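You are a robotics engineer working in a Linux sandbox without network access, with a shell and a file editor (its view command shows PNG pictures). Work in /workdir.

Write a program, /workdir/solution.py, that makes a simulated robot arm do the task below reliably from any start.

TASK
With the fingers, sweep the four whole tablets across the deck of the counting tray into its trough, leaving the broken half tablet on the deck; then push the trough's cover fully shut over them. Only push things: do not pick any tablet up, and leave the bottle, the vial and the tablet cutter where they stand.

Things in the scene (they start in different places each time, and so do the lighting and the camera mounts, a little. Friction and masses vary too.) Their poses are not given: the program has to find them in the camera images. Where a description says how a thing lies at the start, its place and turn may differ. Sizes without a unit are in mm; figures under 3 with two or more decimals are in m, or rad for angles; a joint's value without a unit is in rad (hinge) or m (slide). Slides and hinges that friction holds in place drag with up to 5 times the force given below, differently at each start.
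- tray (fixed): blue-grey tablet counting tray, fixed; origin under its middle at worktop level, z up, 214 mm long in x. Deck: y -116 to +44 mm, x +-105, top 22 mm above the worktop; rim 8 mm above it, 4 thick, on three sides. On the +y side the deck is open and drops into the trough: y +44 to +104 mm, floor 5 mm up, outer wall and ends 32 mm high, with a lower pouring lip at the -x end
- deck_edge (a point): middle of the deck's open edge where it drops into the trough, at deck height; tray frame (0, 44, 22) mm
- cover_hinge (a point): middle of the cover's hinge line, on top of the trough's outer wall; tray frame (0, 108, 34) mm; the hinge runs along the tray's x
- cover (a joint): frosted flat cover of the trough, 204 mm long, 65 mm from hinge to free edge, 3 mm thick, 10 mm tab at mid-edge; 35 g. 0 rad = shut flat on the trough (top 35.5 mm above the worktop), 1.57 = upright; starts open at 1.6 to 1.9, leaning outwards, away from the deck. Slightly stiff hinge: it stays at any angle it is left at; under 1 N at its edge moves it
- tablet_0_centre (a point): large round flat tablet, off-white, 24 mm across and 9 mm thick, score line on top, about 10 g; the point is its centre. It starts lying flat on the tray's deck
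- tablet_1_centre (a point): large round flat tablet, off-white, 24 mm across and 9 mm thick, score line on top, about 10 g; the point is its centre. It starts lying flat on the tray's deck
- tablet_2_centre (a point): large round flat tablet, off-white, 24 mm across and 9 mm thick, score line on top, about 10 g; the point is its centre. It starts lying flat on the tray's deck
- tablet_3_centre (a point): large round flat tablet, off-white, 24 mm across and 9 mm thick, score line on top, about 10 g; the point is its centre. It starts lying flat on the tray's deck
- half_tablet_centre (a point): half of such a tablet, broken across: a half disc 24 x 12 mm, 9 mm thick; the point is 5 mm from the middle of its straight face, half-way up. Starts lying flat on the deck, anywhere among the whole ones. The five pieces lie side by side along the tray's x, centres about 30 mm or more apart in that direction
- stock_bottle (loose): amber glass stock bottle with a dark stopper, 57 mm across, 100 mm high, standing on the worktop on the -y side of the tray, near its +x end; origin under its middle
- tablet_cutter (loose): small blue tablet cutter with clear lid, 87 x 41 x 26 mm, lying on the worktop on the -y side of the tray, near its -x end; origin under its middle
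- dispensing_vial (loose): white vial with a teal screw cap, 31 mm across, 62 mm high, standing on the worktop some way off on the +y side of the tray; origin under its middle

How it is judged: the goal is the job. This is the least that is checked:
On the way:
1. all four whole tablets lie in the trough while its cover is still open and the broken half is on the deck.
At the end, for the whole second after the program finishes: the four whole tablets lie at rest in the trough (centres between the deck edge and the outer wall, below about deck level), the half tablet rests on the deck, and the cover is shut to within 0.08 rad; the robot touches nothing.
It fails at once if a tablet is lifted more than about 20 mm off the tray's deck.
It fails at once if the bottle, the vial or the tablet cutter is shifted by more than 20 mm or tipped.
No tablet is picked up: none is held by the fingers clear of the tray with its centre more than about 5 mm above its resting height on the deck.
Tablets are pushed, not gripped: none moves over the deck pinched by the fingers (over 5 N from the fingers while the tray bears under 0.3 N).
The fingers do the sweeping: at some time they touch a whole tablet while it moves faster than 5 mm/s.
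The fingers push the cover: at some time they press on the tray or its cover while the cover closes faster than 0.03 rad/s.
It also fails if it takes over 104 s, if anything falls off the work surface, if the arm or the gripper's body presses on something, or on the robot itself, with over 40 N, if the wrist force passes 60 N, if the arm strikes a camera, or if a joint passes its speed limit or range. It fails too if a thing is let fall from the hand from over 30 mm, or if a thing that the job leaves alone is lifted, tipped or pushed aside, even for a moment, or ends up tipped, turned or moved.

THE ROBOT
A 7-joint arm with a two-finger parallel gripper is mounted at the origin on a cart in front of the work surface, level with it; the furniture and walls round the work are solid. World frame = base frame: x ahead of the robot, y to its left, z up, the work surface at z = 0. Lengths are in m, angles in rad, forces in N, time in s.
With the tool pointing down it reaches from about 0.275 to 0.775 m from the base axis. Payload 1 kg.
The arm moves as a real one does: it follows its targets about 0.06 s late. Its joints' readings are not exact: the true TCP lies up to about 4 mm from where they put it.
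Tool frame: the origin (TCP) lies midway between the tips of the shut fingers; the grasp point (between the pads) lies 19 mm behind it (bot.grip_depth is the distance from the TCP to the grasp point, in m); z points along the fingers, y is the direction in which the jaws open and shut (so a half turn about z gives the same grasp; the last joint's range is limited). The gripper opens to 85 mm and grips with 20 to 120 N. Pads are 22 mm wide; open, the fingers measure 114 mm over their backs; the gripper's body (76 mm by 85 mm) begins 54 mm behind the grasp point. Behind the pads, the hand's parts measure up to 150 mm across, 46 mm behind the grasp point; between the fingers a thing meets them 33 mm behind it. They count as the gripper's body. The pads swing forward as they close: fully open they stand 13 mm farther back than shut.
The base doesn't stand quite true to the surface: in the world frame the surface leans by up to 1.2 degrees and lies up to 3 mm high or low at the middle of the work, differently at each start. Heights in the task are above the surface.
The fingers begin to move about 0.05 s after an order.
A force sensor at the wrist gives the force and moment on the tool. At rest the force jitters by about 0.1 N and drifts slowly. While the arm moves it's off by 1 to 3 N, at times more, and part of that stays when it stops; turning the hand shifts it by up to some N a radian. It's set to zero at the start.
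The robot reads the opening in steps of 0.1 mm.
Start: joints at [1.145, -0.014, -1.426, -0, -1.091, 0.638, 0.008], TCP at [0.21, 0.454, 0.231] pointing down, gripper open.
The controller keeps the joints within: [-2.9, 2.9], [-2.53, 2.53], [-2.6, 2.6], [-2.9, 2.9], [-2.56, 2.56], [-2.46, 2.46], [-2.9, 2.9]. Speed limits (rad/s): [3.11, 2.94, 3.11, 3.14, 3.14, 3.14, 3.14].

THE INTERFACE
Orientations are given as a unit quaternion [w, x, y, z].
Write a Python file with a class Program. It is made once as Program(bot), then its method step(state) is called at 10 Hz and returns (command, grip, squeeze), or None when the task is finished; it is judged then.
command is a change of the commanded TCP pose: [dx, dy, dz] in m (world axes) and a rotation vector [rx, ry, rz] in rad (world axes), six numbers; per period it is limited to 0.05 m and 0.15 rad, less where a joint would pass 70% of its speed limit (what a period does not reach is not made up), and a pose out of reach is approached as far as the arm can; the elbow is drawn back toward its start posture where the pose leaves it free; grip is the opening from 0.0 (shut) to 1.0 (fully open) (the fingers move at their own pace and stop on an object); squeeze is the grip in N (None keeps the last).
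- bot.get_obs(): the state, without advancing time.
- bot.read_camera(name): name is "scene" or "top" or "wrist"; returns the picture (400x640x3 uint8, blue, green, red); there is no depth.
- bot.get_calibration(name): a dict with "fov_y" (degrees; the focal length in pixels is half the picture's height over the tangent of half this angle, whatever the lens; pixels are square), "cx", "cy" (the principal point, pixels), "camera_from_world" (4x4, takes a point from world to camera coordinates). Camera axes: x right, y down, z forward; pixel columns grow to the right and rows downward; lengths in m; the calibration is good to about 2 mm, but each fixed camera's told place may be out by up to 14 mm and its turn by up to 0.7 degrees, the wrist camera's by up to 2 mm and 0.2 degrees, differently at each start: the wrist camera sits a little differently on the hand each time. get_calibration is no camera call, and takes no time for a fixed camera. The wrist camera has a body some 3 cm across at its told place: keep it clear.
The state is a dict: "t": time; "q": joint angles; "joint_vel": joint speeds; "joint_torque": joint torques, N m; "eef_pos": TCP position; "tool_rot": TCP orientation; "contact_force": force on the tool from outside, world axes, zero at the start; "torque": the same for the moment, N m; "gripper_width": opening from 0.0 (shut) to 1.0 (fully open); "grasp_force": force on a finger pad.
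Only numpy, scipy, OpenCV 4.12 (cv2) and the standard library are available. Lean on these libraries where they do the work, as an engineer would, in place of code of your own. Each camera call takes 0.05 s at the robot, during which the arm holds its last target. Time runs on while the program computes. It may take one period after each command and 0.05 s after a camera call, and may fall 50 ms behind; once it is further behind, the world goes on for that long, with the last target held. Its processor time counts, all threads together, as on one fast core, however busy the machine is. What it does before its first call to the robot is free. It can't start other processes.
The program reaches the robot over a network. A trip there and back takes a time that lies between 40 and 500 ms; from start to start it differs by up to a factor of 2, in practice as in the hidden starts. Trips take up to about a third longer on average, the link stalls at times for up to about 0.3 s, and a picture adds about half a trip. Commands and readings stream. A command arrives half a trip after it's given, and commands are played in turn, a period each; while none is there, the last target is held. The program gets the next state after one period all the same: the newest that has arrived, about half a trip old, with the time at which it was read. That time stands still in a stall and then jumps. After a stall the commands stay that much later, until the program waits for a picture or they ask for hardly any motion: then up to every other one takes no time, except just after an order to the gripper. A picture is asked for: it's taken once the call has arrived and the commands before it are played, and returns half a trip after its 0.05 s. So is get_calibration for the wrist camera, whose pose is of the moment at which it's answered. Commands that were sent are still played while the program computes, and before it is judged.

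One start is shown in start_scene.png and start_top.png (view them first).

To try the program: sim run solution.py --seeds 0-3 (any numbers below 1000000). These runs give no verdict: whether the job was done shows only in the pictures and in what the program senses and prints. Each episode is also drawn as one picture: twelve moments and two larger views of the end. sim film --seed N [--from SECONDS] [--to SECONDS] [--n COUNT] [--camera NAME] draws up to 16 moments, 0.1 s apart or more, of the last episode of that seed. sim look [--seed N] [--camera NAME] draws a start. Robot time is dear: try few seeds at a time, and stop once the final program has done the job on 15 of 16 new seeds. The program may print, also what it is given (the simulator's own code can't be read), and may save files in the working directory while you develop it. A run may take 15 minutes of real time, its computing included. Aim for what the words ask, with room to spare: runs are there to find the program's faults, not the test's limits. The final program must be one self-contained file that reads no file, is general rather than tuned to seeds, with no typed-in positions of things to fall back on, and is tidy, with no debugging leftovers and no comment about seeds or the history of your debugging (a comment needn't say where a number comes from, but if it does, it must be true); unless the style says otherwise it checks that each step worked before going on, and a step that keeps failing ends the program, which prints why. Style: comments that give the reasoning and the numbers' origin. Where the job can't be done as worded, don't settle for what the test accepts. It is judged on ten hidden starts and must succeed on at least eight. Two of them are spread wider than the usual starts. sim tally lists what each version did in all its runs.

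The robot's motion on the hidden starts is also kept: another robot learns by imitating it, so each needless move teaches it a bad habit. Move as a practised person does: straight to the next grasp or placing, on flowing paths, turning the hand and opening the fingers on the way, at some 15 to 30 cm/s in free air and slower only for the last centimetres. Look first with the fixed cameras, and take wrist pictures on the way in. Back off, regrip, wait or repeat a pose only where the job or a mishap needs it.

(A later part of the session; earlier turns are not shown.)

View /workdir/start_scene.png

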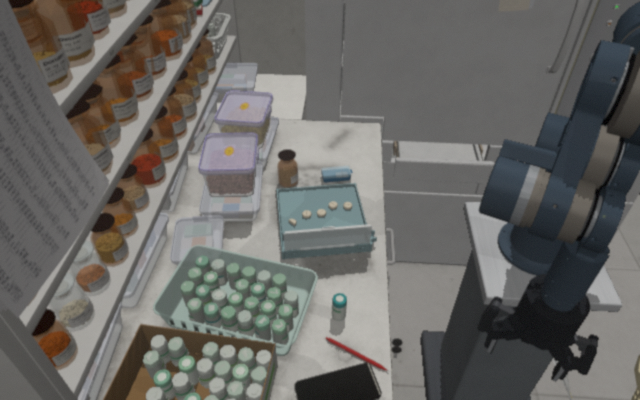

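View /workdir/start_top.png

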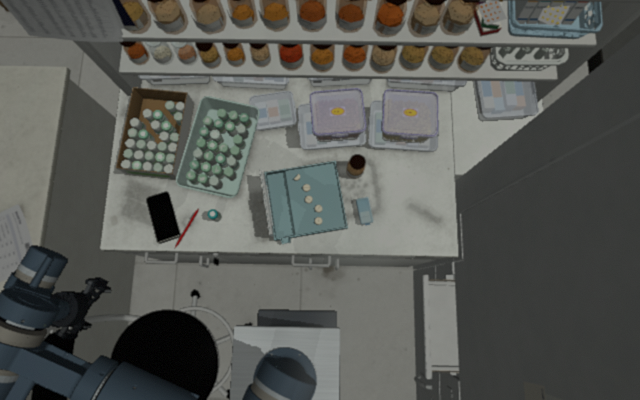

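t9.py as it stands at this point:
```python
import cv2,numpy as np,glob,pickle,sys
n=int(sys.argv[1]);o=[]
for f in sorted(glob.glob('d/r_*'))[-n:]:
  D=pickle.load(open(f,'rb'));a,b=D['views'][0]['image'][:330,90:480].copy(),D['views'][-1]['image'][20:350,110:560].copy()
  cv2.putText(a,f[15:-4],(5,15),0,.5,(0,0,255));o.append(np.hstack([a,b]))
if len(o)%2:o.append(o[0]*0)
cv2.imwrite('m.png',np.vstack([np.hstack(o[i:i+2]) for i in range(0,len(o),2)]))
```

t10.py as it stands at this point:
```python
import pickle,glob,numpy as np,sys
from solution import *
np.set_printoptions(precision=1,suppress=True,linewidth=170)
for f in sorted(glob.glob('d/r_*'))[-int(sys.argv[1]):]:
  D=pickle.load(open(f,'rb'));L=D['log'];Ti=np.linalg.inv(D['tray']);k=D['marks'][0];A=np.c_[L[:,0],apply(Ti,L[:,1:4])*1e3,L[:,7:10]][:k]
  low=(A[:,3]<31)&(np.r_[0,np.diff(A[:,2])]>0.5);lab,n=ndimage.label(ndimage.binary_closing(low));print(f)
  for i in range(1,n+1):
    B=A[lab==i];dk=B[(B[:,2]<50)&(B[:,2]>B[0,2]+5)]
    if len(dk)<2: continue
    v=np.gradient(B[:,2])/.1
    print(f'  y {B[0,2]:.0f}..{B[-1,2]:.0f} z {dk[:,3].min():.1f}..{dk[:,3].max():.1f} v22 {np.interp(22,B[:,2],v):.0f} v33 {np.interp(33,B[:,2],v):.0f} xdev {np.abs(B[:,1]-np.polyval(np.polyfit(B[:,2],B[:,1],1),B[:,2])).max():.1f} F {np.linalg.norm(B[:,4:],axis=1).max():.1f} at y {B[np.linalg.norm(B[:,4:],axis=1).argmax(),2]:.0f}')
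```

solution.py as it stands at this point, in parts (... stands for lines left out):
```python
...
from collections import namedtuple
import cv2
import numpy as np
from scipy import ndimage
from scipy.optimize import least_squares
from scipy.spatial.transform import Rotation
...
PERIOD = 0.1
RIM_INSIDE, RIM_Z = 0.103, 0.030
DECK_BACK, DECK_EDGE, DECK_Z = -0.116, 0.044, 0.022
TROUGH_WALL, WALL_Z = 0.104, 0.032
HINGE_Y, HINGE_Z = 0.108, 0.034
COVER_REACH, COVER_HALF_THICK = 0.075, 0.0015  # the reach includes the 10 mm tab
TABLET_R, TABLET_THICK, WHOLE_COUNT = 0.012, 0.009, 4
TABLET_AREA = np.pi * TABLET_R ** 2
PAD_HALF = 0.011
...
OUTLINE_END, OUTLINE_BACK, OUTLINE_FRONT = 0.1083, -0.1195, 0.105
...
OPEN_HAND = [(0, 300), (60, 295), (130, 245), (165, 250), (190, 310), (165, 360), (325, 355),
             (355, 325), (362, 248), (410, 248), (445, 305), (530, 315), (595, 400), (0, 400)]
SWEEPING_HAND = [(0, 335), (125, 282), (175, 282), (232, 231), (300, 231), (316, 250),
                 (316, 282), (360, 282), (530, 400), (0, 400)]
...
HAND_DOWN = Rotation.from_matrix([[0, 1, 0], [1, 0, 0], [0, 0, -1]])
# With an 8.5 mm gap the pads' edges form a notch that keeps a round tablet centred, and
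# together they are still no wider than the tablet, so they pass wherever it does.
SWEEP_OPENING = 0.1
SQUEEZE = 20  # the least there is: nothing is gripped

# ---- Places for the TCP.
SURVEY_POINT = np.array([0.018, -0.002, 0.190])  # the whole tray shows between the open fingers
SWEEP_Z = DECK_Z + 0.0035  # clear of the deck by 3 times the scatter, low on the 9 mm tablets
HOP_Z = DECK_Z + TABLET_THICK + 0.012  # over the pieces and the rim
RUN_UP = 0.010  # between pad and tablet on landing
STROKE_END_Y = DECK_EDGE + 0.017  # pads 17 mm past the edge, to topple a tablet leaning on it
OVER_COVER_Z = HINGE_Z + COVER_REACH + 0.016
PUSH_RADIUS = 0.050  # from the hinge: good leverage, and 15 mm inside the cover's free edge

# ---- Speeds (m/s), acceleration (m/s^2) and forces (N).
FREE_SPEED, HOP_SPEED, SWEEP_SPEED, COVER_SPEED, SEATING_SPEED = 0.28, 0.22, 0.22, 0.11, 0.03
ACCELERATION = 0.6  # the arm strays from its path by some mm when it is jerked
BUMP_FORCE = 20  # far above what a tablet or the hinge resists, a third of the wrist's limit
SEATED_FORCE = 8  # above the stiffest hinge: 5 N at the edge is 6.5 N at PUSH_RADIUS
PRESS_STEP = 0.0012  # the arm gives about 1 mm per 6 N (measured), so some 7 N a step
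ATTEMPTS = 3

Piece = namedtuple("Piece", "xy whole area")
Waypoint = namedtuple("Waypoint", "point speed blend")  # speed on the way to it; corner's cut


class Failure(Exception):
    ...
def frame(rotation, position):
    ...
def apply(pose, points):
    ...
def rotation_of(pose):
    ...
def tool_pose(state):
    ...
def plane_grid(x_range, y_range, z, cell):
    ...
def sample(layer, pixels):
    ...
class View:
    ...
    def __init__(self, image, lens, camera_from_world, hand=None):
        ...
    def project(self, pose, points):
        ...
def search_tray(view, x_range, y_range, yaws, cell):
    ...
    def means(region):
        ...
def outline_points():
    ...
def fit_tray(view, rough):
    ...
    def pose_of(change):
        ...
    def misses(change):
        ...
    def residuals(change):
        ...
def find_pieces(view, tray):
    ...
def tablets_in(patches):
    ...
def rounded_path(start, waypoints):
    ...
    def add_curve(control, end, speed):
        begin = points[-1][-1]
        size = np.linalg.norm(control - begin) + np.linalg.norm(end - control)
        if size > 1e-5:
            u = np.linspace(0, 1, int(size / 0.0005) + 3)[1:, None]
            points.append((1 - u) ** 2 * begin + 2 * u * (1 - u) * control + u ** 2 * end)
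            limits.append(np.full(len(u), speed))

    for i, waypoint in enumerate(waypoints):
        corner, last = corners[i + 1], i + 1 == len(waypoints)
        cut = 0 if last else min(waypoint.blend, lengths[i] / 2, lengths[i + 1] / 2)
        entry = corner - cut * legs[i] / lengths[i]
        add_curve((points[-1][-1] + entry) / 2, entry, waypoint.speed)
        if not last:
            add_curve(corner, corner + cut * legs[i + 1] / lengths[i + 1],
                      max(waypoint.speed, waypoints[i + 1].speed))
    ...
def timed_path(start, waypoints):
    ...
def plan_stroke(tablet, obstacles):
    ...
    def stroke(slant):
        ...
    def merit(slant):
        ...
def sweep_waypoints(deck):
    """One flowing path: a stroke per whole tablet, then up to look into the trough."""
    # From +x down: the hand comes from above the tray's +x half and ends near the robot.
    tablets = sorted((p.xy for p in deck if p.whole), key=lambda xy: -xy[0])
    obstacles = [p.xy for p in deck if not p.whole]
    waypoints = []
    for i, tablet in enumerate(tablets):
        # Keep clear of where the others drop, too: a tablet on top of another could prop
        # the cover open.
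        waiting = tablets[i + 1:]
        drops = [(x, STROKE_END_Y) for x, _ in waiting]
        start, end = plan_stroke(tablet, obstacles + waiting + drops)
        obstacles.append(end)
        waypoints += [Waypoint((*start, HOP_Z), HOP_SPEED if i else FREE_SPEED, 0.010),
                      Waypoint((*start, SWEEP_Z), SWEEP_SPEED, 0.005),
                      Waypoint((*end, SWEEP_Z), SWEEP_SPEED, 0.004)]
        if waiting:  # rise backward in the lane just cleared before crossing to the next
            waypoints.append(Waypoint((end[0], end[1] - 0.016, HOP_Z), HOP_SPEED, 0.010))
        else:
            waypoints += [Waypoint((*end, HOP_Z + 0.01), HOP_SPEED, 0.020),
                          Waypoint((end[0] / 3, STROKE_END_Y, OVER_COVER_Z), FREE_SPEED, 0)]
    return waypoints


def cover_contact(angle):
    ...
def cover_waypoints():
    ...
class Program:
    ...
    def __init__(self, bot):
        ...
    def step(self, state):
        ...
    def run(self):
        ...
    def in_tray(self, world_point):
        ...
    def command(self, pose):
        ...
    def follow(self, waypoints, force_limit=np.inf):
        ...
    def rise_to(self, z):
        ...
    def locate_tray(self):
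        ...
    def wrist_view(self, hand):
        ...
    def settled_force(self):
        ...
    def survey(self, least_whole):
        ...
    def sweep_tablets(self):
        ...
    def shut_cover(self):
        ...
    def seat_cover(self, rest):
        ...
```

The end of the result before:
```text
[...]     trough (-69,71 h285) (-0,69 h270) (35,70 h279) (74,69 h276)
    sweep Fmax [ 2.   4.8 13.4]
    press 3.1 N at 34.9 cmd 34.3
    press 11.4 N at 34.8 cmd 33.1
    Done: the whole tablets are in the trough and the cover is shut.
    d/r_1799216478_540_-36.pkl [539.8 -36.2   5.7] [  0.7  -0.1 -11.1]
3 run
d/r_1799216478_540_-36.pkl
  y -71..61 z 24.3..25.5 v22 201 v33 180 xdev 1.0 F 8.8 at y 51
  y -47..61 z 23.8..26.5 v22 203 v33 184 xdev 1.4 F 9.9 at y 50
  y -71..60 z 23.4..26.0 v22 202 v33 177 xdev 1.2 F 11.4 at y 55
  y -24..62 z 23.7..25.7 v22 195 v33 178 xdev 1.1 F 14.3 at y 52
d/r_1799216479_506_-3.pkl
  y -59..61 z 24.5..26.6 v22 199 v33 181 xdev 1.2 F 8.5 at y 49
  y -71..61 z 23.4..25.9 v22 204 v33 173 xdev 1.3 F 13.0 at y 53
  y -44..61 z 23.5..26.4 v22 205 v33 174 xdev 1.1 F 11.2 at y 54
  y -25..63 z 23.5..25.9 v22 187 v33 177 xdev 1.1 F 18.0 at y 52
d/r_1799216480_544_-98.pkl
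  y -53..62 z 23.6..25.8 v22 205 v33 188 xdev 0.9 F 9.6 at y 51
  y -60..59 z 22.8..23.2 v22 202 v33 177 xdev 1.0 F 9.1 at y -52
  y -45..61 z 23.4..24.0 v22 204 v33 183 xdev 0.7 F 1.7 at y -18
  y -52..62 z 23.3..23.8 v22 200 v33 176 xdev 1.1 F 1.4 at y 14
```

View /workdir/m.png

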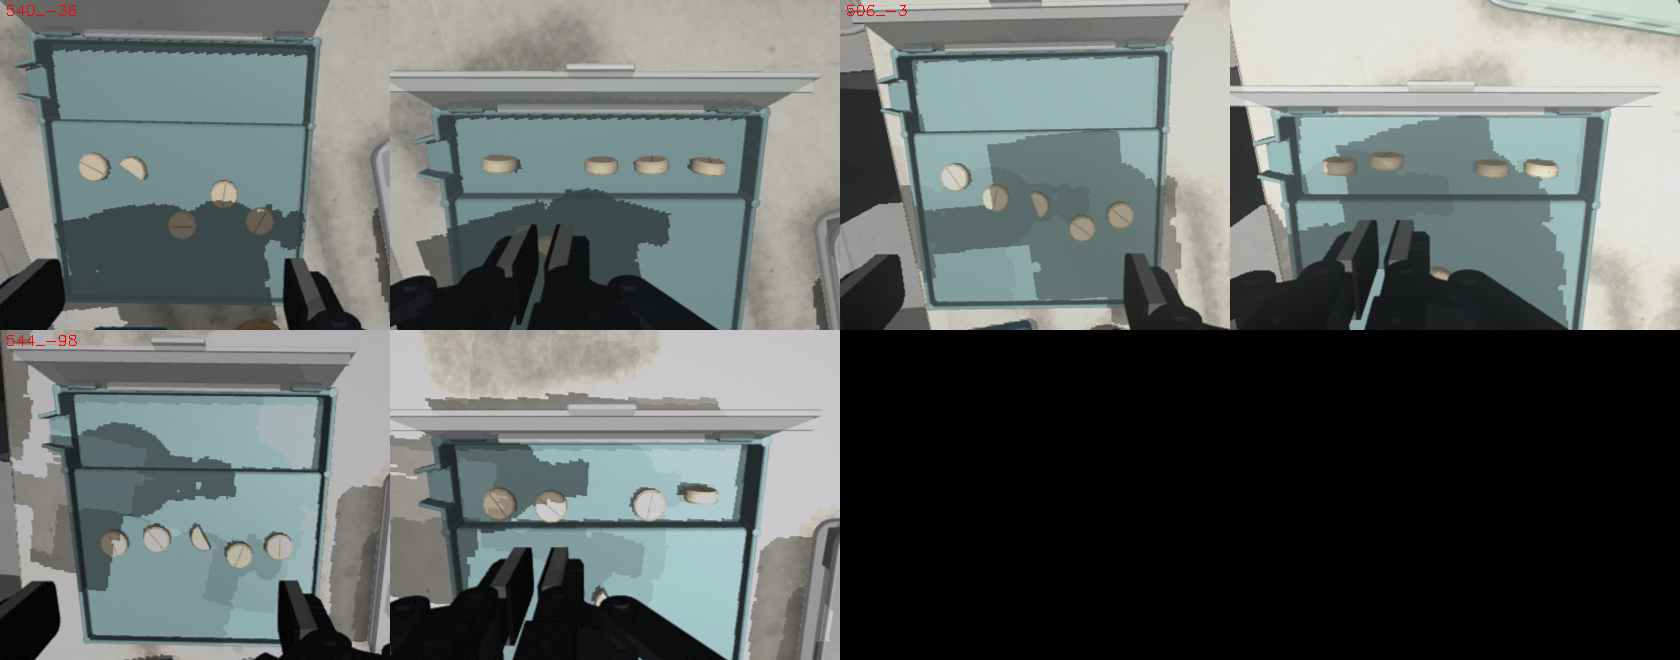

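```bash
cd /workdir; python3 - <<'E'
s=open('solution.py').read()
s=s.replace('0.28, 0.22, 0.22, 0.11, 0.03','0.28, 0.22, 0.14, 0.11, 0.03')
s=s.replace('''                      Waypoint((*start, SWEEP_Z), SWEEP_SPEED, 0.005),
                      Waypoint((*end, SWEEP_Z), SWEEP_SPEED, 0.004)]''','''                      Waypoint((*start, SWEEP_Z + 0.001), SWEEP_SPEED, 0.005),
                      Waypoint((*brink, SWEEP_Z), SWEEP_SPEED, 0),
                      Waypoint((*end, SWEEP_Z), EDGE_SPEED[i], 0.004)]''')
s=s.replace('''        obstacles.append(end)
''','''        obstacles.append(end)
        brink = end + (start - end) * min((end[1] - BRINK_Y) / (end[1] - start[1]), 0.8)
''')
s=s.replace('OVER_COVER_Z =','BRINK_Y = DECK_EDGE - TABLET_R - PAD_HALF - 0.003\nEDGE_SPEED = [.03,.055,.08,.11]\nOVER_COVER_Z =',1)
open('solution.py','w').write(s)
E
cat solution.py dev_tail.py > dev.py; sim run dev.py --seeds 24,91,0 | grep -v drawn; python3 t9.py 3;python3 t10.py 3
```

View /workdir/m.png

```text
seed 24: ran (21.46 s, 0.33 s of it while the program computed)
  peaks (forces smoothed over 0.04 s; joint_speed as a share of its limit): {'wrist_N': 21.35, 'joint_speed': 0.27}
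  printed:
    deck (-73,-21 W503) (-36,-16 W482) (2,-15 h276) (37,-30 W495) (71,-21 W482)
    trough (-70,78 W422) (-37,76 W407) (33,73 W403) (63,73 W403)
    sweep Fmax [1.2 2.  9.5]
    press 21.1 N at 36.1 cmd 34.3
    Done: the whole tablets are in the trough and the cover is shut.
    d/r_1799216600_544_-98.pkl [544.2 -98.3   1.9] [ 0.9 -1.1  4.3]
seed 91: ran (20.52 s, 0.24 s of it while the program computed)
  peaks (forces smoothed over 0.04 s; joint_speed as a share of its limit): {'wrist_N': 12.46, 'joint_speed': 0.24}
  printed:
    deck (-70,6 W489) (-37,-13 W490) (2,-18 h271) (38,-42 W490) (72,-30 W484)
    trough (-66,80 W413) (-36,76 W417) (34,74 W414) (68,73 W425)
    sweep Fmax [ 1.8  2.8 12. ]
    press 2.2 N at 34.8 cmd 34.3
    press 12.1 N at 34.6 cmd 33.1
    Done: the whole tablets are in the trough and the cover is shut.
    d/r_1799216599_506_-3.pkl [506.5  -3.4  -0.4] [-0.5 -0.4 -3.9]
seed 0: ran (20.71 s, 0.29 s of it while the program computed)
  peaks (forces smoothed over 0.04 s; joint_speed as a share of its limit): {'wrist_N': 12.09, 'joint_speed': 0.23}
  printed:
    deck (-71,7 W496) (-36,8 h277) (2,-44 W511) (38,-15 W481) (69,-39 W505)
    trough (-66,78 W427) (1,74 W413) (37,73 W416) (69,73 W425)
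    sweep Fmax [1.4 1.7 7.2]
    press 3.4 N at 34.9 cmd 34.3
    press 11.5 N at 34.8 cmd 33.1
    Done: the whole tablets are in the trough and the cover is shut.
    d/r_1799216600_540_-36.pkl [539.8 -36.2   5.7] [  0.7  -0.1 -11.1]
3 run
d/r_1799216599_506_-3.pkl
  y -58..59 z 24.4..27.6 v22 26 v33 15 xdev 2.3 F 2.8 at y -16
  y -69..60 z 24.1..26.8 v22 63 v33 55 xdev 1.5 F 2.3 at y 49
  y -44..60 z 23.8..27.1 v22 90 v33 77 xdev 1.5 F 1.4 at y -35
  y -26..62 z 23.6..26.8 v22 115 v33 113 xdev 1.8 F 12.3 at y 54
d/r_1799216600_540_-36.pkl
  y -71..60 z 24.9..26.5 v22 27 v33 31 xdev 1.2 F 1.4 at y -50
  y -46..60 z 24.4..27.0 v22 58 v33 54 xdev 1.5 F 1.6 at y -46
  y -74..60 z 24.5..27.1 v22 90 v33 76 xdev 1.5 F 1.9 at y 50
  y -21..62 z 24.2..25.9 v22 125 v33 108 xdev 1.2 F 7.3 at y 53
d/r_1799216600_544_-98.pkl
  y -53..60 z 24.4..26.5 v22 31 v33 30 xdev 0.5 F 1.1 at y 3
  y -60..60 z 23.1..26.1 v22 65 v33 54 xdev 0.6 F 1.4 at y -18
  y -43..60 z 23.6..26.1 v22 85 v33 76 xdev 0.5 F 1.1 at y -43
  y -52..62 z 23.7..26.8 v22 121 v33 109 xdev 0.9 F 9.8 at y 49
```

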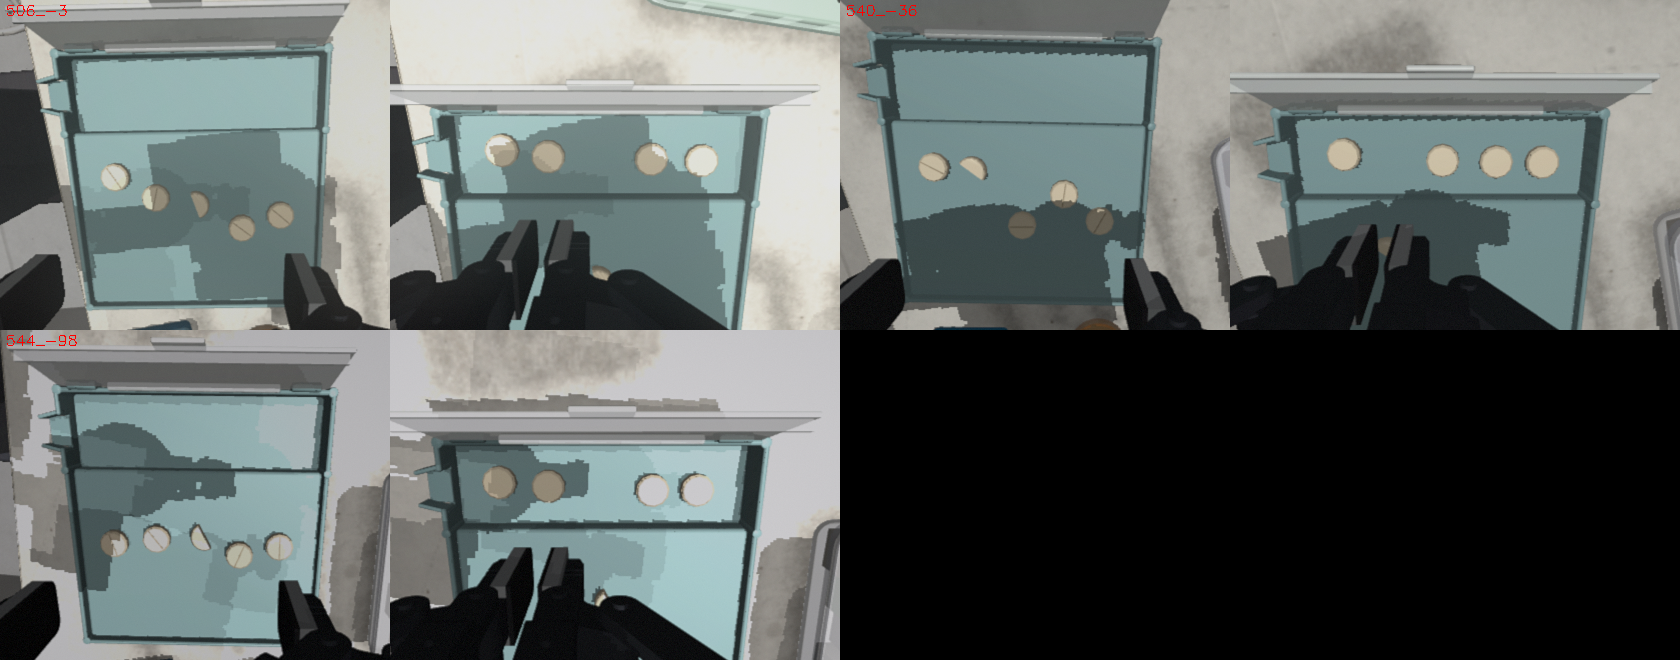

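```bash
cd /workdir; python3 - <<'E'
s=open('solution.py').read()
a=s.index('STROKE_END_Y =');b=s.index('OVER_COVER_Z =')
s=s[:a]+'''# The trough is shallower (17 mm) than a tablet is wide, so a tablet lands leaning on the edge.
# Taken slowly from the brink on, it tips steeply there; the pads then carry on 28 mm past the
# edge and turn it over flat, where it can neither roll nor prop up the cover. At that point
# the gripper's body (38 mm from the TCP) is still 7 mm short of the upright cover.
BRINK_Y = DECK_EDGE - TABLET_R - PAD_HALF - 0.003
STROKE_END_Y = DECK_EDGE + 0.028 - PAD_HALF
'''+s[b:]
a=s.index('FREE_SPEED, HOP');b=s.index('BUMP_FORCE =')
s=s[:a]+'''FREE_SPEED, HOP_SPEED, COVER_SPEED, SEATING_SPEED = 0.28, 0.22, 0.11, 0.03
SWEEP_SPEED = 0.11  # the fingers dip as the arm speeds up: about 2 mm on the way to 0.14 m/s
EDGE_SPEED = 0.06  # from about 0.1 m/s a tablet lands at a shallow slope and jams under the pads
ACCELERATION = 0.6  # keeps the arm within a few mm of its path
'''+s[b:]
s=s.replace('EDGE_SPEED[i]','EDGE_SPEED')
s=s.replace('''        brink = end + (start - end) * min((end[1] - BRINK_Y) / (end[1] - start[1]), 0.8)
''','''        brink = end + (start - end) * min((end[1] - BRINK_Y) / (end[1] - start[1]), 0.8)
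        # Land 1 mm high to allow for the dip at the stroke's start.
''')
s=s.replace("# the arm gives about 1 mm per 6 N (measured), so some 7 N a step","# the arm gives about 1 mm per 8 N (measured), so some 10 N a step")
open('solution.py','w').write(s)
import pickle,glob,numpy as np
from solution import *
np.set_printoptions(precision=0,suppress=True)
seen={}
for f in sorted(glob.glob('d/[rt]_*')):
  D=pickle.load(open(f,'rb'));seen[tuple((D['tray'][:2,3]*300).round())]=apply(np.linalg.inv(D['tray']),D['views'][0]['tray'][:3,3])[:2]*1e3
print(np.array(list(seen.values())))
E
```

```text
[[  4.   1.]
 [-11.  15.]
 [ -3.   5.]
 [-11.  15.]
 [-11.   9.]
 [  8.   9.]
 [ -1. -18.]
 [ -3.   5.]
 [  1.  13.]]
```

```bash
cd /workdir; sed -i 's/np.array(\[0.018, -0.002, 0.190\])/np.array([0.018, 0.002, 0.190])/' solution.py; cat solution.py dev_tail.py > dev.py; sim run dev.py --seeds 38,82,70,120 | grep -v drawn; python3 t9.py 4;python3 t10.py 4; cp m.png m2.png
cat > fault_tail.py <<'E'

_sw=sweep_waypoints;_cw=cover_waypoints;_n=[0,0]
def sweep_waypoints(deck):
    _n[0]+=1
    if _n[0]==1:
        k=[p for p in deck if p.whole][1]; deck=[p._replace(whole=False) if p is k else p for p in deck]
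    return _sw(deck)
def cover_waypoints():
    _n[1]+=1; w=_cw()
    return w[-3:] if _n[1]==1 else w
E
cat dev.py fault_tail.py > fault.py; sim run fault.py --seeds 13
```

View /workdir/m2.png

```text
seed 38: ran (21.85 s, 0.28 s of it while the program computed)
  peaks (forces smoothed over 0.04 s; joint_speed as a share of its limit): {'wrist_N': 10.25, 'joint_speed': 0.27}
  printed:
    deck (-70,-43 W507) (-37,-18 W488) (1,-8 W476) (35,-22 h285) (72,-10 W461)
    trough (-64,77 W411) (-37,61 h269) (0,76 W407) (67,74 W417)
    sweep Fmax [1.6 1.7 7.3]
    press 1.5 N at 35.3 cmd 34.3
    press 10.5 N at 35.0 cmd 33.1
    Done: the whole tablets are in the trough and the cover is shut.
    d/r_1799216733_533_-214.pkl [ 533.3 -213.8    4.1] [-0.9 -0.9  4.7]
seed 82: ran (20.77 s, 0.34 s of it while the program computed)
  peaks (forces smoothed over 0.04 s; joint_speed as a share of its limit): {'wrist_N': 9.93, 'joint_speed': 0.29}
  printed:
    deck (-73,8 W484) (-34,-37 W475) (2,-41 h243) (37,-38 W464) (73,-19 W462)
    trough (-71,74 W424) (-31,73 W411) (34,73 W396) (69,73 W405)
    sweep Fmax [1.5 1.3 1.5]
    press 10.1 N at 35.1 cmd 34.3
    Done: the whole tablets are in the trough and the cover is shut.
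    d/r_1799216730_567_-21.pkl [567.4 -20.6   5.1] [ 0.5 -0.2 13.6]
seed 70: ran (21.36 s, 0.25 s of it while the program computed)
  peaks (forces smoothed over 0.04 s; joint_speed as a share of its limit): {'wrist_N': 8.09, 'joint_speed': 0.28}
  printed:
    deck (-71,-19 W491) (-35,-32 W504) (-2,-43 W509) (37,-36 W501) (70,-27 h294)
    deck (69,-25 h305)
    trough (-67,74 W417) (-34,74 W414) (-1,74 W409) (30,73 W415)
    sweep Fmax [1.7 1.5 2.7]
    press 8.3 N at 35.0 cmd 34.3
    Done: the whole tablets are in the trough and the cover is shut.
    d/r_1799216729_540_-55.pkl [539.6 -55.2   0.3] [ 0.3 -1.3 13.2]
seed 120: ran (20.19 s, 0.38 s of it while the program computed)
  peaks (forces smoothed over 0.04 s; joint_speed as a share of its limit): {'wrist_N': 23.6, 'joint_speed': 0.28}
  printed:
    deck (-72,-13 W496) (-34,-9 W479) (-1,-35 W481) (36,-41 W472) (70,-36 h270)
    trough (-68,75 W428) (-34,74 W415) (0,74 W411) (32,74 W403)
    sweep Fmax [1.6 1.5 1.4]
    press 23.2 N at 36.0 cmd 34.3
    Done: the whole tablets are in the trough and the cover is shut.
    d/r_1799216733_507_-8.pkl [507.3  -7.5  -2.3] [-0.5  0.2  5.2]
4 run
d/r_1799216729_540_-55.pkl
  y -68..60 z 23.1..26.6 v22 65 v33 57 xdev 0.9 F 2.2 at y 46
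  y -76..60 z 23.1..26.6 v22 73 v33 56 xdev 1.1 F 2.5 at y 48
  y -61..60 z 23.4..26.6 v22 69 v33 59 xdev 0.7 F 2.7 at y 47
  y -53..62 z 23.6..26.5 v22 72 v33 59 xdev 1.2 F 2.2 at y 49
d/r_1799216730_567_-21.pkl
  y -51..60 z 24.1..26.8 v22 65 v33 58 xdev 0.5 F 1.3 at y -41
  y -69..60 z 22.3..26.4 v22 68 v33 58 xdev 1.1 F 1.0 at y 58
  y -66..60 z 23.7..26.4 v22 67 v33 58 xdev 0.7 F 1.4 at y -66
  y -21..61 z 23.8..26.1 v22 66 v33 58 xdev 0.5 F 1.2 at y -10
d/r_1799216733_507_-8.pkl
  y -70..60 z 23.9..26.4 v22 66 v33 59 xdev 1.1 F 1.3 at y -25
  y -65..59 z 24.2..26.2 v22 67 v33 58 xdev 0.7 F 1.5 at y -65
  y -35..59 z 24.1..26.1 v22 64 v33 59 xdev 0.7 F 1.6 at y -24
  y -42..62 z 24.4..26.1 v22 67 v33 57 xdev 2.5 F 1.2 at y -33
d/r_1799216733_533_-214.pkl
  y -40..60 z 24.2..26.7 v22 66 v33 59 xdev 0.4 F 2.0 at y 47
  y -36..60 z 23.2..26.2 v22 72 v33 60 xdev 0.8 F 2.2 at y 49
  y -49..60 z 23.4..26.5 v22 68 v33 59 xdev 0.7 F 7.5 at y 52
  y -76..62 z 23.4..26.8 v22 70 v33 57 xdev 1.1 F 5.5 at y 48
seed 13: ran (28.79 s, 0.38 s of it while the program computed)
  peaks (forces smoothed over 0.04 s; joint_speed as a share of its limit): {'wrist_N': 10.73, 'joint_speed': 0.27}
  printed:
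    deck (-73,-15 W513) (-35,-23 W490) (-1,-12 h272) (36,-29 W490) (73,-1 W490)
    trough (-68,74 W428) (36,74 W420) (71,74 W418)
    The trough shows 3 tablets; looking again.
    deck (-35,-23 W489) (-1,-12 h272)
    trough (-67,70 W431) (39,69 W411) (75,69 W412)
    trough (-68,74 W431) (-33,74 W422) (36,74 W418) (71,74 W417)
    sweep Fmax [1.8 1.3 2.1]
    press 0.2 N at 34.8 cmd 34.3
    press 0.1 N at 34.4 cmd 33.1
    press 0.0 N at 32.5 cmd 31.9
    press -0.3 N at 31.2 cmd 30.7
    press 0.2 N at 29.9 cmd 29.5
    press 0.1 N at 29.1 cmd 28.3
    The cover did not seat.
    press 2.9 N at 34.9 cmd 34.3
    press 9.9 N at 34.8 cmd 33.1
    Done: the whole tablets are in the trough and the cover is shut.
    d/r_1799216800_561_-77.pkl [560.7 -77.1   2.5] [0.4 0.2 8.1]
seed 13 drawn, picture: /workdir/pics/film_28_13.png
1 run
```

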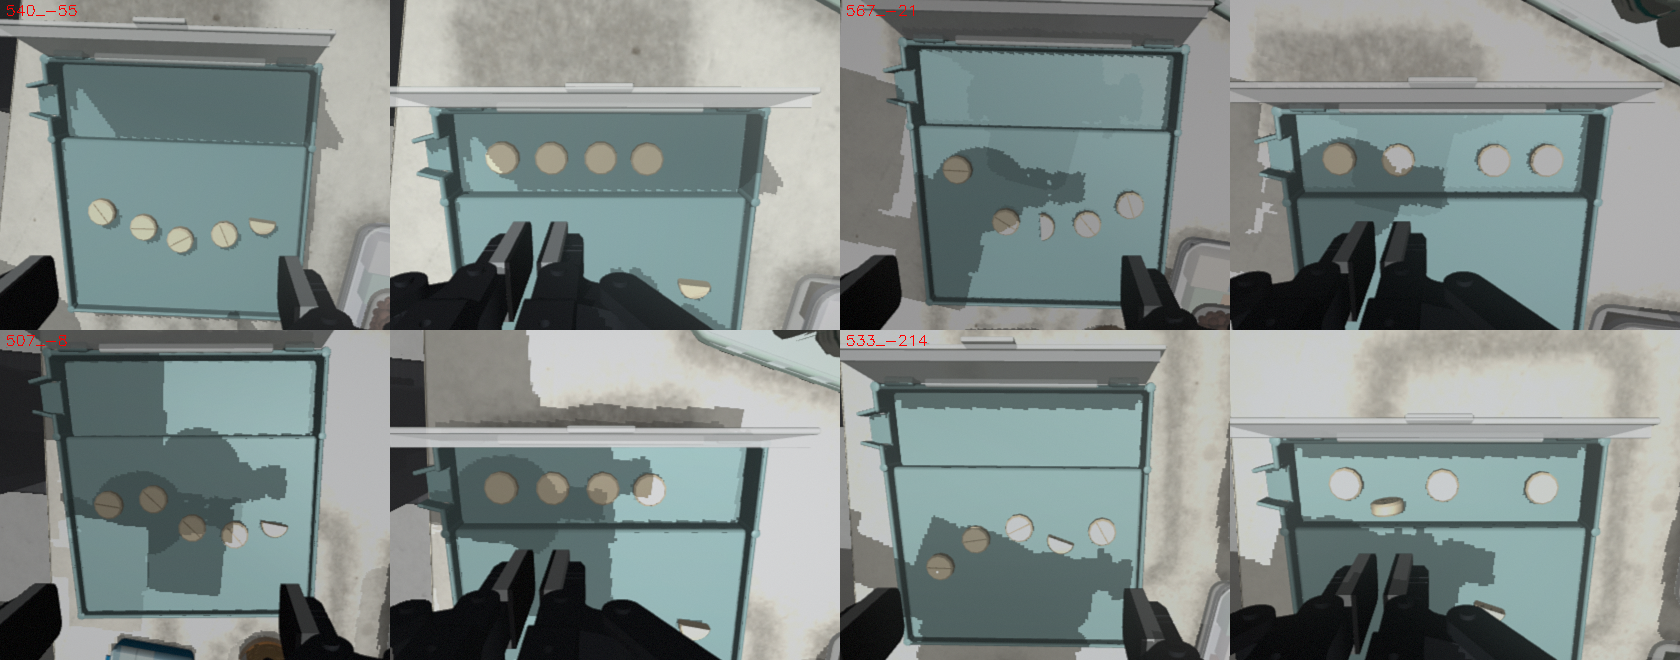

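```bash
cd /workdir; python3 - <<'E'
import pickle,glob,numpy as np
from solution import *
np.set_printoptions(precision=1,suppress=True,linewidth=170)
f=glob.glob('d/r_*567_-21*')[0]
D=pickle.load(open(f,'rb'));L=D['log'];Ti=np.linalg.inv(D['tray']);k=D['marks'][0];A=np.c_[L[:,0],apply(Ti,L[:,1:4])*1e3,apply(Ti,L[:,4:7])*1e3,L[:,9]][:k]
print(A[34:92])
E
```

```text
[[  4.8  18.   -7.6 152.4  64.9 -45.8  59.3   0. ]
 [  4.9  29.2 -16.7 129.7  71.1 -50.7  46.6   0.7]
 [  5.   40.7 -26.1 105.7  73.2 -52.4  35.   -0.2]
 [  5.1  51.8 -35.3  81.9  73.2 -51.5  28.2  -0.3]
 [  5.2  60.3 -42.4  63.2  73.2 -46.2  26.4  -0.7]
 [  5.3  67.9 -48.6  47.1  73.2 -35.7  26.3  -0.5]
 [  5.4  72.4 -51.7  36.3  73.2 -24.8  26.1  -0.5]
 [  5.5  74.6 -52.5  31.3  73.2 -13.8  26.    0.2]
 [  5.6  74.4 -51.   27.8  73.2  -2.8  25.8   0.3]
 [  5.7  73.6 -41.4  24.1  73.2   8.2  25.6  -1. ]
 [  5.8  73.4 -28.5  24.6  73.2  17.7  25.5  -0.2]
 [  5.9  73.9 -17.3  26.   73.2  23.7  25.5  -0. ]
 [  6.   74.1  -5.2  26.8  73.2  29.7  25.5  -0.8]
 [  6.1  73.9   5.8  26.6  73.2  35.7  25.5  -0.3]
 [  6.2  73.6  15.9  26.2  73.2  41.7  25.5  -0.2]
 [  6.3  73.5  23.2  26.1  73.2  47.7  25.5   0.4]
 [  6.4  73.5  28.1  26.2  73.2  53.7  25.5  -0.1]
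 [  6.5  73.5  33.7  26.1  73.2  58.9  25.8   0.1]
 [  6.6  73.4  39.7  26.1  73.2  58.2  28.6  -0.1]
 [  6.7  73.4  46.4  26.1  73.2  52.2  35.1   0.3]
 [  6.8  73.4  51.9  26.1  72.2  43.2  41.6  -0.1]
 [  6.9  73.4  58.   26.3  69.1  31.7  43.    0.2]
 [  7.   73.2  60.   27.5  63.9  15.2  43.   -0.2]
 [  7.1  71.6  58.1  29.7  57.5  -5.6  43.   -1.1]
 [  7.2  70.8  49.7  36.7  51.  -26.6  43.   -0.5]
 [  7.3  71.6  37.   43.7  45.  -45.9  43.    1. ]
 [  7.4  68.4  21.8  46.1  40.8 -59.6  43.   -0. ]
 [  7.5  63.    3.7  46.7  38.3 -67.5  41.8   0.7]
 [  7.6  54.7 -19.7  46.3  37.4 -70.5  36.3  -0.3]
 [  7.7  48.1 -40.1  46.2  37.4 -70.1  28.8  -0.3]
 [  7.8  42.5 -56.5  46.4  37.4 -65.6  26.4  -0. ]
 [  7.9  39.1 -65.5  46.5  37.4 -55.6  26.3  -0. ]
 [  8.   38.6 -70.2  44.8  37.4 -44.6  26.2   0.2]
 [  8.1  39.4 -71.2  37.6  37.4 -33.6  26.1   0.6]
 [  8.2  36.5 -68.8  28.1  37.4 -22.7  26.   -0.3]
 [  8.3  35.7 -60.8  23.3  37.4 -11.7  25.8  -0.6]
 [  8.4  36.6 -48.8  22.3  37.4  -0.7  25.7  -0.3]
 [  8.5  37.1 -37.8  24.   37.4  10.3  25.6   0.1]
 [  8.6  37.9 -26.7  25.8  37.4  18.9  25.5   0.2]
 [  8.7  38.  -15.   26.4  37.4  24.9  25.5   0.2]
 [  8.8  37.8  -4.   26.3  37.4  30.9  25.5  -0.6]
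 [  8.9  37.7   6.   26.2  37.4  36.8  25.5  -0.3]
 [  9.   37.6  16.7  26.1  37.4  42.8  25.5   0.2]
 [  9.1  37.6  23.7  26.2  37.4  48.8  25.5   0.2]
 [  9.2  37.7  29.1  26.2  37.4  54.8  25.5   0.4]
 [  9.3  37.6  34.8  26.1  37.4  59.2  26.1   0.5]
 [  9.4  37.6  40.9  26.   37.4  57.4  29.5  -0.1]
 [  9.5  37.6  47.   26.1  37.3  50.7  36.7  -0.4]
 [  9.6  37.6  53.1  26.1  35.1  42.2  42.1  -0.4]
 [  9.7  37.5  58.4  26.4  29.2  31.8  43.   -0.5]
 [  9.8  37.4  59.9  27.5  19.9  16.8  43.   -0.4]
 [  9.9  35.2  56.9  30.8   8.5  -1.8  43.   -0.5]
 [ 10.   35.   48.6  37.7  -3.1 -20.5  43.   -0.2]
 [ 10.1  33.6  36.2  45.  -14.5 -39.   43.    0.3]
 [ 10.2  27.5  23.7  47.4 -23.9 -54.1  43.    0.5]
 [ 10.3  14.1   5.1  45.7 -30.  -64.1  43.    0.6]
 [ 10.4   1.2 -14.   44.9 -33.1 -69.   40.1   0.5]
 [ 10.5 -10.2 -32.9  45.2 -33.8 -70.1  32.4   0.8]]
```

```bash
cd /workdir; python3 - <<'E'
s=open('solution.py').read()
s=s.replace('''            add_curve(corner, corner + cut * legs[i + 1] / lengths[i + 1],
                      max(waypoint.speed, waypoints[i + 1].speed))''','''            add_curve(corner, corner + cut * legs[i + 1] / lengths[i + 1], waypoints[i + 1].speed)''')
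a=s.index('        brink = end +');b=s.index('        if waiting:  # rise')
s=s[:a]+'''        waypoints += stroke_waypoints(start, end, HOP_SPEED if i else FREE_SPEED)
'''+s[b:]
s=s.replace('''def sweep_waypoints(deck):''','''def stroke_waypoints(start, end, approach_speed):
    """Down behind a tablet, across the deck, and slowly over the edge."""
    def level_at(y):
        return np.interp(y, (start[1], end[1]), (start[0], end[0])), y, SWEEP_Z

    # The arm overshoots a landing by some 2 mm, so aim that much high and level out on the way.
    level_y = start[1] + RUN_UP + 0.004
    return [Waypoint((*start, HOP_Z), approach_speed, 0.010),
            Waypoint((*start, SWEEP_Z + 0.002), LANDING_SPEED, 0.005),
            Waypoint(level_at(level_y), SWEEP_SPEED, 0.002),
            Waypoint(level_at(max(BRINK_Y, level_y + 0.004)), SWEEP_SPEED, 0),
            Waypoint((*end, SWEEP_Z), EDGE_SPEED, 0.004)]


def sweep_waypoints(deck):''')
s=s.replace('''SWEEP_SPEED = 0.11  # the fingers dip as the arm speeds up: about 2 mm on the way to 0.14 m/s
''','''SWEEP_SPEED = 0.12
LANDING_SPEED = 0.05  # the arm overshoots by about 1 mm for every 0.025 m/s it has to shed
''')
s=s.replace("SWEEP_Z = DECK_Z + 0.0035  # clear","SWEEP_Z = DECK_Z + 0.003  # clear")
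s=s.replace("HOP_Z = DECK_Z + TABLET_THICK + 0.012","HOP_Z = DECK_Z + TABLET_THICK + 0.010")
open('solution.py','w').write(s)
E
cat solution.py dev_tail.py > dev.py; sim run dev.py --seeds 38,24,200,201 | grep -v drawn; python3 t9.py 4;python3 t10.py 4
```

View /workdir/m.png

```text
seed 38: ran (21.97 s, 0.28 s of it while the program computed)
  peaks (forces smoothed over 0.04 s; joint_speed as a share of its limit): {'wrist_N': 11.18, 'joint_speed': 0.27}
  printed:
    deck (-70,-43 W507) (-37,-18 W488) (1,-8 W476) (35,-22 h285) (72,-10 W461)
    trough (-65,77 W413) (-35,76 W408) (1,76 W408) (67,74 W414)
    sweep Fmax [ 1.6 12.4  8.6]
    press 11.9 N at 34.9 cmd 34.3
    Done: the whole tablets are in the trough and the cover is shut.
    d/r_1799216888_533_-214.pkl [ 533.3 -213.8    4.1] [-0.9 -0.9  4.7]
seed 24: ran (28.72 s, 0.49 s of it while the program computed)
  peaks (forces smoothed over 0.04 s; joint_speed as a share of its limit): {'wrist_N': 30.2, 'joint_speed': 0.27}
  printed:
    deck (-73,-21 W505) (-36,-15 W478) (2,-15 h276) (36,-30 W497) (71,-21 W481)
    The fingers bumped into something; looking again.
    deck (-73,-21 W497) (-36,-16 W474) (2,-15 h270) (36,-30 W485) (69,40 W455)
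    The fingers bumped into something; looking again.
    deck (-73,-20 W498) (-36,-16 W474) (2,-15 h272) (36,-30 W487)
    trough (67,69 h209)
    trough (-71,77 W421) (-37,77 W406) (30,77 W403) (65,71 h257)
    sweep Fmax [ 2.6 27.5 21.4]
    press 29.6 N at 36.1 cmd 34.3
    Done: the whole tablets are in the trough and the cover is shut.
    d/r_1799216898_544_-98.pkl [544.  -98.4   1.7] [ 0.9 -0.9  4.3]
seed 200: ran (21.4 s, 0.29 s of it while the program computed)
  peaks (forces smoothed over 0.04 s; joint_speed as a share of its limit): {'wrist_N': 27.78, 'joint_speed': 0.25}
  printed:
    deck (-72,-14 W489) (-39,-24 W473) (-3,6 W472) (34,-20 h267) (69,-30 W468)
    trough (-68,76 W423) (-35,78 W411) (-3,79 W410) (66,78 W417)
    sweep Fmax [1.7 2.7 7.2]
    press 27.5 N at 35.7 cmd 34.3
    Done: the whole tablets are in the trough and the cover is shut.
    d/r_1799216888_528_-57.pkl [527.7 -57.    2.1] [ 0.1 -1.4 -6.8]
seed 201: ran (22.01 s, 0.39 s of it while the program computed)
  peaks (forces smoothed over 0.04 s; joint_speed as a share of its limit): {'wrist_N': 27.84, 'joint_speed': 0.28}
  printed:
    deck (-71,-16 W488) (-34,9 W487) (-2,-46 W497) (34,-34 h262) (74,-42 W452)
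    The fingers bumped into something; looking again.
    deck (33,-33 h267)
    trough (-63,68 W431) (-27,76 W424) (3,73 W418) (72,71 W384)
    sweep Fmax [ 2.9 14.6 14.6]
    press 27.7 N at 35.7 cmd 34.3
    Done: the whole tablets are in the trough and the cover is shut.
    d/r_1799216892_500_-39.pkl [500.  -38.9  -1.1] [ 0.8 -1.1  3.6]
4 run
d/r_1799216888_528_-57.pkl
  y -61..60 z 23.0..28.0 v22 65 v33 56 xdev 1.8 F 1.7 at y 37
  y -23..61 z 24.0..26.3 v22 69 v33 57 xdev 0.7 F 7.6 at y 39
  y -53..60 z 24.6..26.0 v22 70 v33 54 xdev 1.2 F 4.6 at y 42
  y -42..62 z 24.5..25.8 v22 71 v33 54 xdev 0.7 F 1.4 at y -31
d/r_1799216888_533_-214.pkl
  y -38..60 z 21.3..25.8 v22 69 v33 58 xdev 1.0 F 15.0 at y -25
  y -39..60 z 21.7..25.9 v22 74 v33 58 xdev 1.0 F 4.0 at y 54
  y -50..60 z 22.1..25.8 v22 71 v33 60 xdev 0.9 F 2.3 at y 49
  y -74..62 z 22.4..26.1 v22 65 v33 56 xdev 1.1 F 5.2 at y 48
d/r_1799216892_500_-39.pkl
  y -49..60 z 23.3..25.4 v22 68 v33 57 xdev 0.3 F 1.9 at y -49
  y -76..60 z 23.1..25.5 v22 72 v33 57 xdev 0.8 F 12.2 at y -54
  y -21..61 z 23.1..25.8 v22 71 v33 58 xdev 0.6 F 19.5 at y 3
  y -47..25 z 23.6..25.9 v22 58 v33 42 xdev 0.7 F 20.3 at y -27
d/r_1799216898_544_-98.pkl
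  y -50..17 z 23.0..26.9 v22 49 v33 49 xdev 0.6 F 34.9 at y -38
  y 9..53 z 22.9..26.2 v22 77 v33 57 xdev 1.0 F 21.6 at y 27
  y -62..60 z 23.2..25.6 v22 66 v33 59 xdev 0.9 F 4.1 at y -29
  y -45..60 z 23.1..25.5 v22 64 v33 58 xdev 0.8 F 19.4 at y -33
  y -52..62 z 23.3..25.7 v22 45 v33 65 xdev 1.3 F 5.3 at y -22
```

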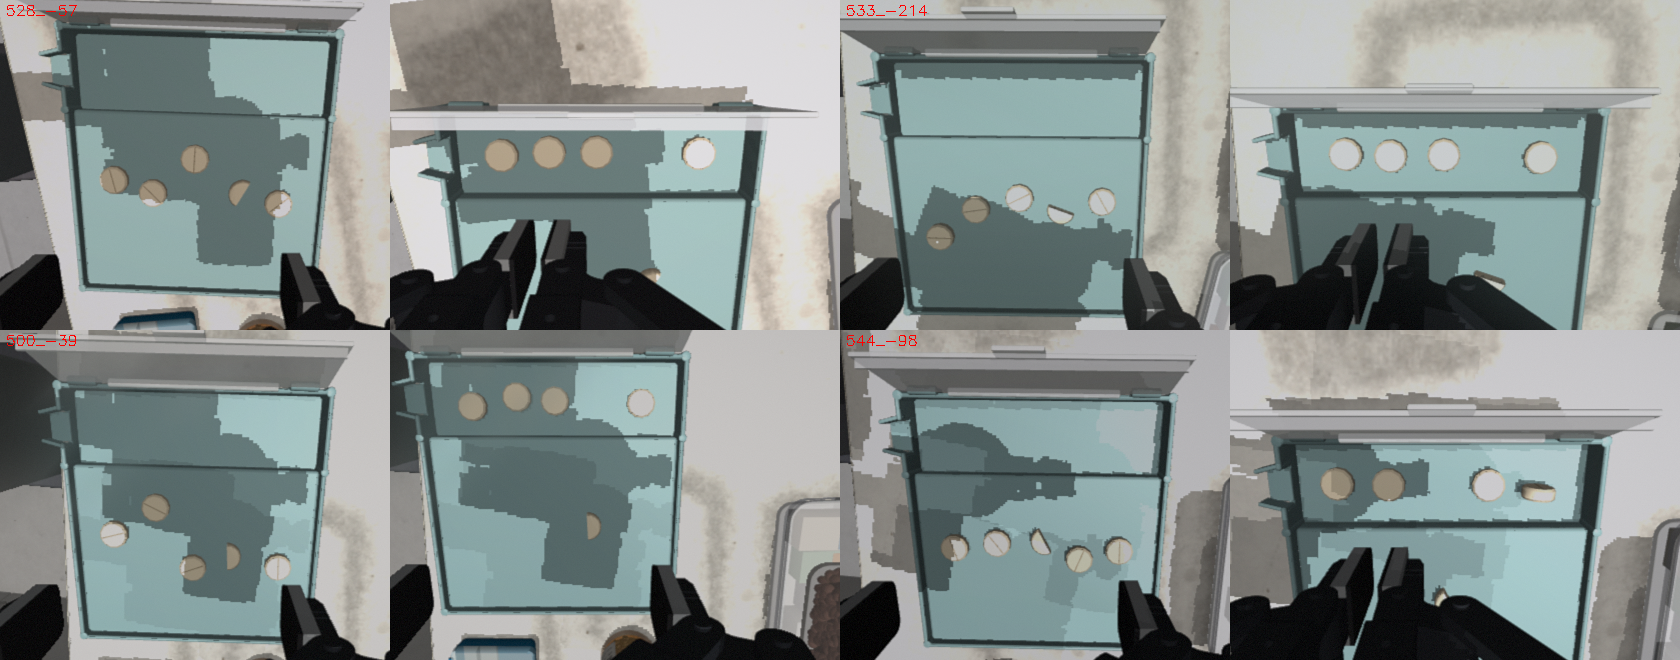

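```bash
cd /workdir; cat > t11.py <<'E'
import pickle,glob,numpy as np
from solution import *
np.set_printoptions(precision=2,suppress=True,linewidth=190)
X=[];Y=[];tag=[]
NL=9
def feats(C,u):
    k=np.arange(len(C));g=lambda s:np.column_stack([np.interp(u-s,k,a) for a in C.T])
    return np.hstack([g(s)-g(s+1) for s in range(-1,NL-1)]),g(0)
for n,f in enumerate(sorted(glob.glob('d/r_*'))):
  D=pickle.load(open(f,'rb'));L=D['log'];Ti=np.linalg.inv(D['tray']);t=L[:,0]
  if len(D['views'])!=2: continue
  P=apply(Ti,L[:,1:4])*1e3;C=apply(Ti,L[:,4:7])*1e3
  I=np.nonzero((t>D['views'][0]['t']+1.3)&(t<D['views'][1]['t']-1.5))[0]
  for J in np.array_split(I,4):
    k=np.arange(len(C));best=min(((np.mean((np.interp((t[J]-t[J[0]])*10+J[0]-d,k,C[:,1])-P[J,1])**2),d) for d in np.arange(0,12,.02)))
    if best[0]>3.5: continue
    u=(t[J]-t[J[0]])*10+J[0]-best[1];F,c=feats(C,u);ok=abs(L[J,7:10]).max(1)<2.5
    X.append(F[ok]);Y.append((P[J]-c)[ok]);tag+=[n]*ok.sum()
X=np.vstack(X);Y=np.vstack(Y);tag=np.array(tag);print(X.shape)
A=np.c_[X,np.ones(len(X))];W=np.linalg.solve(A.T@A+20*np.eye(A.shape[1]),A.T@Y)
print('rms',Y.std(0),(Y-A@W).std(0));print('z err per mm step in x,y,z (rows) by lag');print(W[:-1,2].reshape(NL,3).T,W[-1]);print('x err');print(W[:-1,0].reshape(NL,3).T)
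np.save('W.npy',W)
print([round((Y-A@W)[tag==n,2].std(),2) for n in np.unique(tag)])
for f in sorted(glob.glob('d/r_*'))[-4:-2]+glob.glob('d/r_1799216600_544*'):
  D=pickle.load(open(f,'rb'));L=D['log'];Ti=np.linalg.inv(D['tray']);print(f);print(np.c_[L[:,0],apply(Ti,L[:,1:4])*1e3,apply(Ti,L[:,4:7])[:,2]*1e3,L[:,7:10]][-14:])
E
python3 t11.py
```

```text
(1306, 27)
rms [1.17 1.38 2.11] [0.72 0.59 0.91]
z err per mm step in x,y,z (rows) by lag
[[ 0.19 -0.35  0.13  0.1  -0.05  0.04 -0.03 -0.12  0.1 ]
 [ 0.06  0.11 -0.14 -0.16  0.05  0.08 -0.01 -0.08  0.06]
 [ 0.19 -0.71  0.26  0.15  0.24 -0.02 -0.08  0.04 -0.04]] [0.19 0.34 0.85]
x err
[[ 0.07 -0.35  0.25  0.06 -0.01  0.01 -0.02 -0.07  0.06]
 [-0.    0.05  0.01 -0.18  0.05  0.07  0.01 -0.03  0.01]
 [ 0.08 -0.35  0.15  0.13  0.06  0.01 -0.1   0.04 -0.04]]
[np.float64(1.0), np.float64(0.84), np.float64(1.0), np.float64(1.15), np.float64(0.59), np.float64(0.88), np.float64(0.91), np.float64(1.04), np.float64(1.07), np.float64(0.8), np.float64(0.83), np.float64(0.9), np.float64(0.79), np.float64(0.77), np.float64(0.57), np.float64(0.9), np.float64(1.05), np.float64(0.93), np.float64(0.7)]
d/r_1799216888_528_-57.pkl
[[ 18.11   1.12 107.73  83.19  49.11   0.37   1.57  -1.41]
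 [ 18.21   1.12  97.23  80.19  45.38   1.17   1.93  -1.13]
 [ 18.3    0.5   88.54  75.39  42.45   1.85   1.36   0.56]
 [ 18.41   0.22  80.43  69.34  39.49  -0.79   2.11   0.51]
 [ 18.51   0.38  74.42  60.94  36.51  -1.48  -1.74   2.07]
 [ 18.61   0.4   70.85  51.25  34.3    0.56  -1.21   1.85]
 [ 18.7   -0.09  69.89  45.93  34.3    0.37  -1.34   1.42]
 [ 18.81  -0.03  69.9   43.13  36.51  -0.89  -1.34   2.19]
 [ 19.26   0.18  69.43  35.73  43.12  -5.36  -0.57  27.17]
 [ 19.36   0.17  69.41  35.72  54.15  -5.3   -0.84  27.33]
 [ 19.46   0.18  69.42  35.73  65.18  -5.29  -0.97  27.53]
 [ 19.56   0.18  69.41  35.73  71.79  -5.23  -0.72  27.29]
 [ 19.66   0.17  69.42  35.74  74.    -4.84  -0.71  25.85]
 [ 19.75  -1.01  69.35  37.04  74.     0.03  -0.3   -0.07]]
d/r_1799216888_533_-214.pkl
[[ 18.75   0.27 103.85  82.39  49.1   -1.06   1.61  -0.48]
 [ 18.86   0.14  92.95  77.86  45.38  -0.13   1.51   0.02]
 [ 18.95  -0.18  84.97  72.12  42.45   1.31   0.23   2.15]
 [ 19.06  -0.01  77.14  63.59  39.49  -0.41  -0.66   2.26]
 [ 19.15   0.68  72.53  56.25  36.51  -1.62  -0.14   0.62]
 [ 19.26   1.72  69.88  49.04  34.3   -0.28  -1.56   1.67]
 [ 19.35   1.7   69.53  45.69  34.3    0.21  -1.2    1.76]
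 [ 19.45   1.62  69.36  43.13  36.51   0.61  -1.27   1.75]
 [ 19.86   0.77  69.36  34.94  43.12   0.6    0.17  11.46]
 [ 19.96   0.75  69.37  34.91  54.15   0.63   0.1   11.19]
 [ 20.06   0.76  69.37  34.92  65.18   0.61   0.03  11.2 ]
 [ 20.17   0.76  69.37  34.93  71.79   0.42   0.32  11.3 ]
 [ 20.26   0.69  69.4   35.09  74.     3.31  -1.05   2.77]
 [ 20.36  -4.23  71.04  38.79  74.    -0.43   0.03  -1.77]]
d/r_1799216600_544_-98.pkl
[[ 18.11  -0.76 133.9   83.53  66.28  -0.5    1.71   1.32]
 [ 18.21  -0.84 122.03  83.74  57.21  -0.57   1.88   0.66]
 [ 18.3   -0.96 111.79  83.25  47.72   0.86   1.51   0.98]
 [ 18.42  -0.89  99.36  80.31  40.06  -0.9    1.71   0.12]
 [ 18.51  -0.24  90.42  76.38  36.52  -1.29   1.2    0.75]
 [ 18.61   2.05  82.21  71.06  34.3   -1.13   1.3    0.91]
 [ 18.71   2.86  75.46  62.69  34.3    0.28  -0.54   1.95]
 [ 18.82   2.05  70.96  51.16  36.51   1.09  -0.01   1.5 ]
 [ 19.28  -0.12  69.43  36.05  43.12  -4.62  -0.52  20.79]
 [ 19.39  -0.12  69.43  36.05  54.15  -4.48  -0.65  20.89]
 [ 19.48  -0.12  69.43  36.05  65.18  -4.57  -0.66  20.97]
 [ 19.59  -0.13  69.42  36.05  71.79  -4.62  -0.53  20.97]
 [ 19.68  -0.12  69.43  36.06  74.    -4.53  -0.39  21.02]
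 [ 19.78  -0.4   69.49  36.54  74.     0.08   0.07  -0.49]]
```

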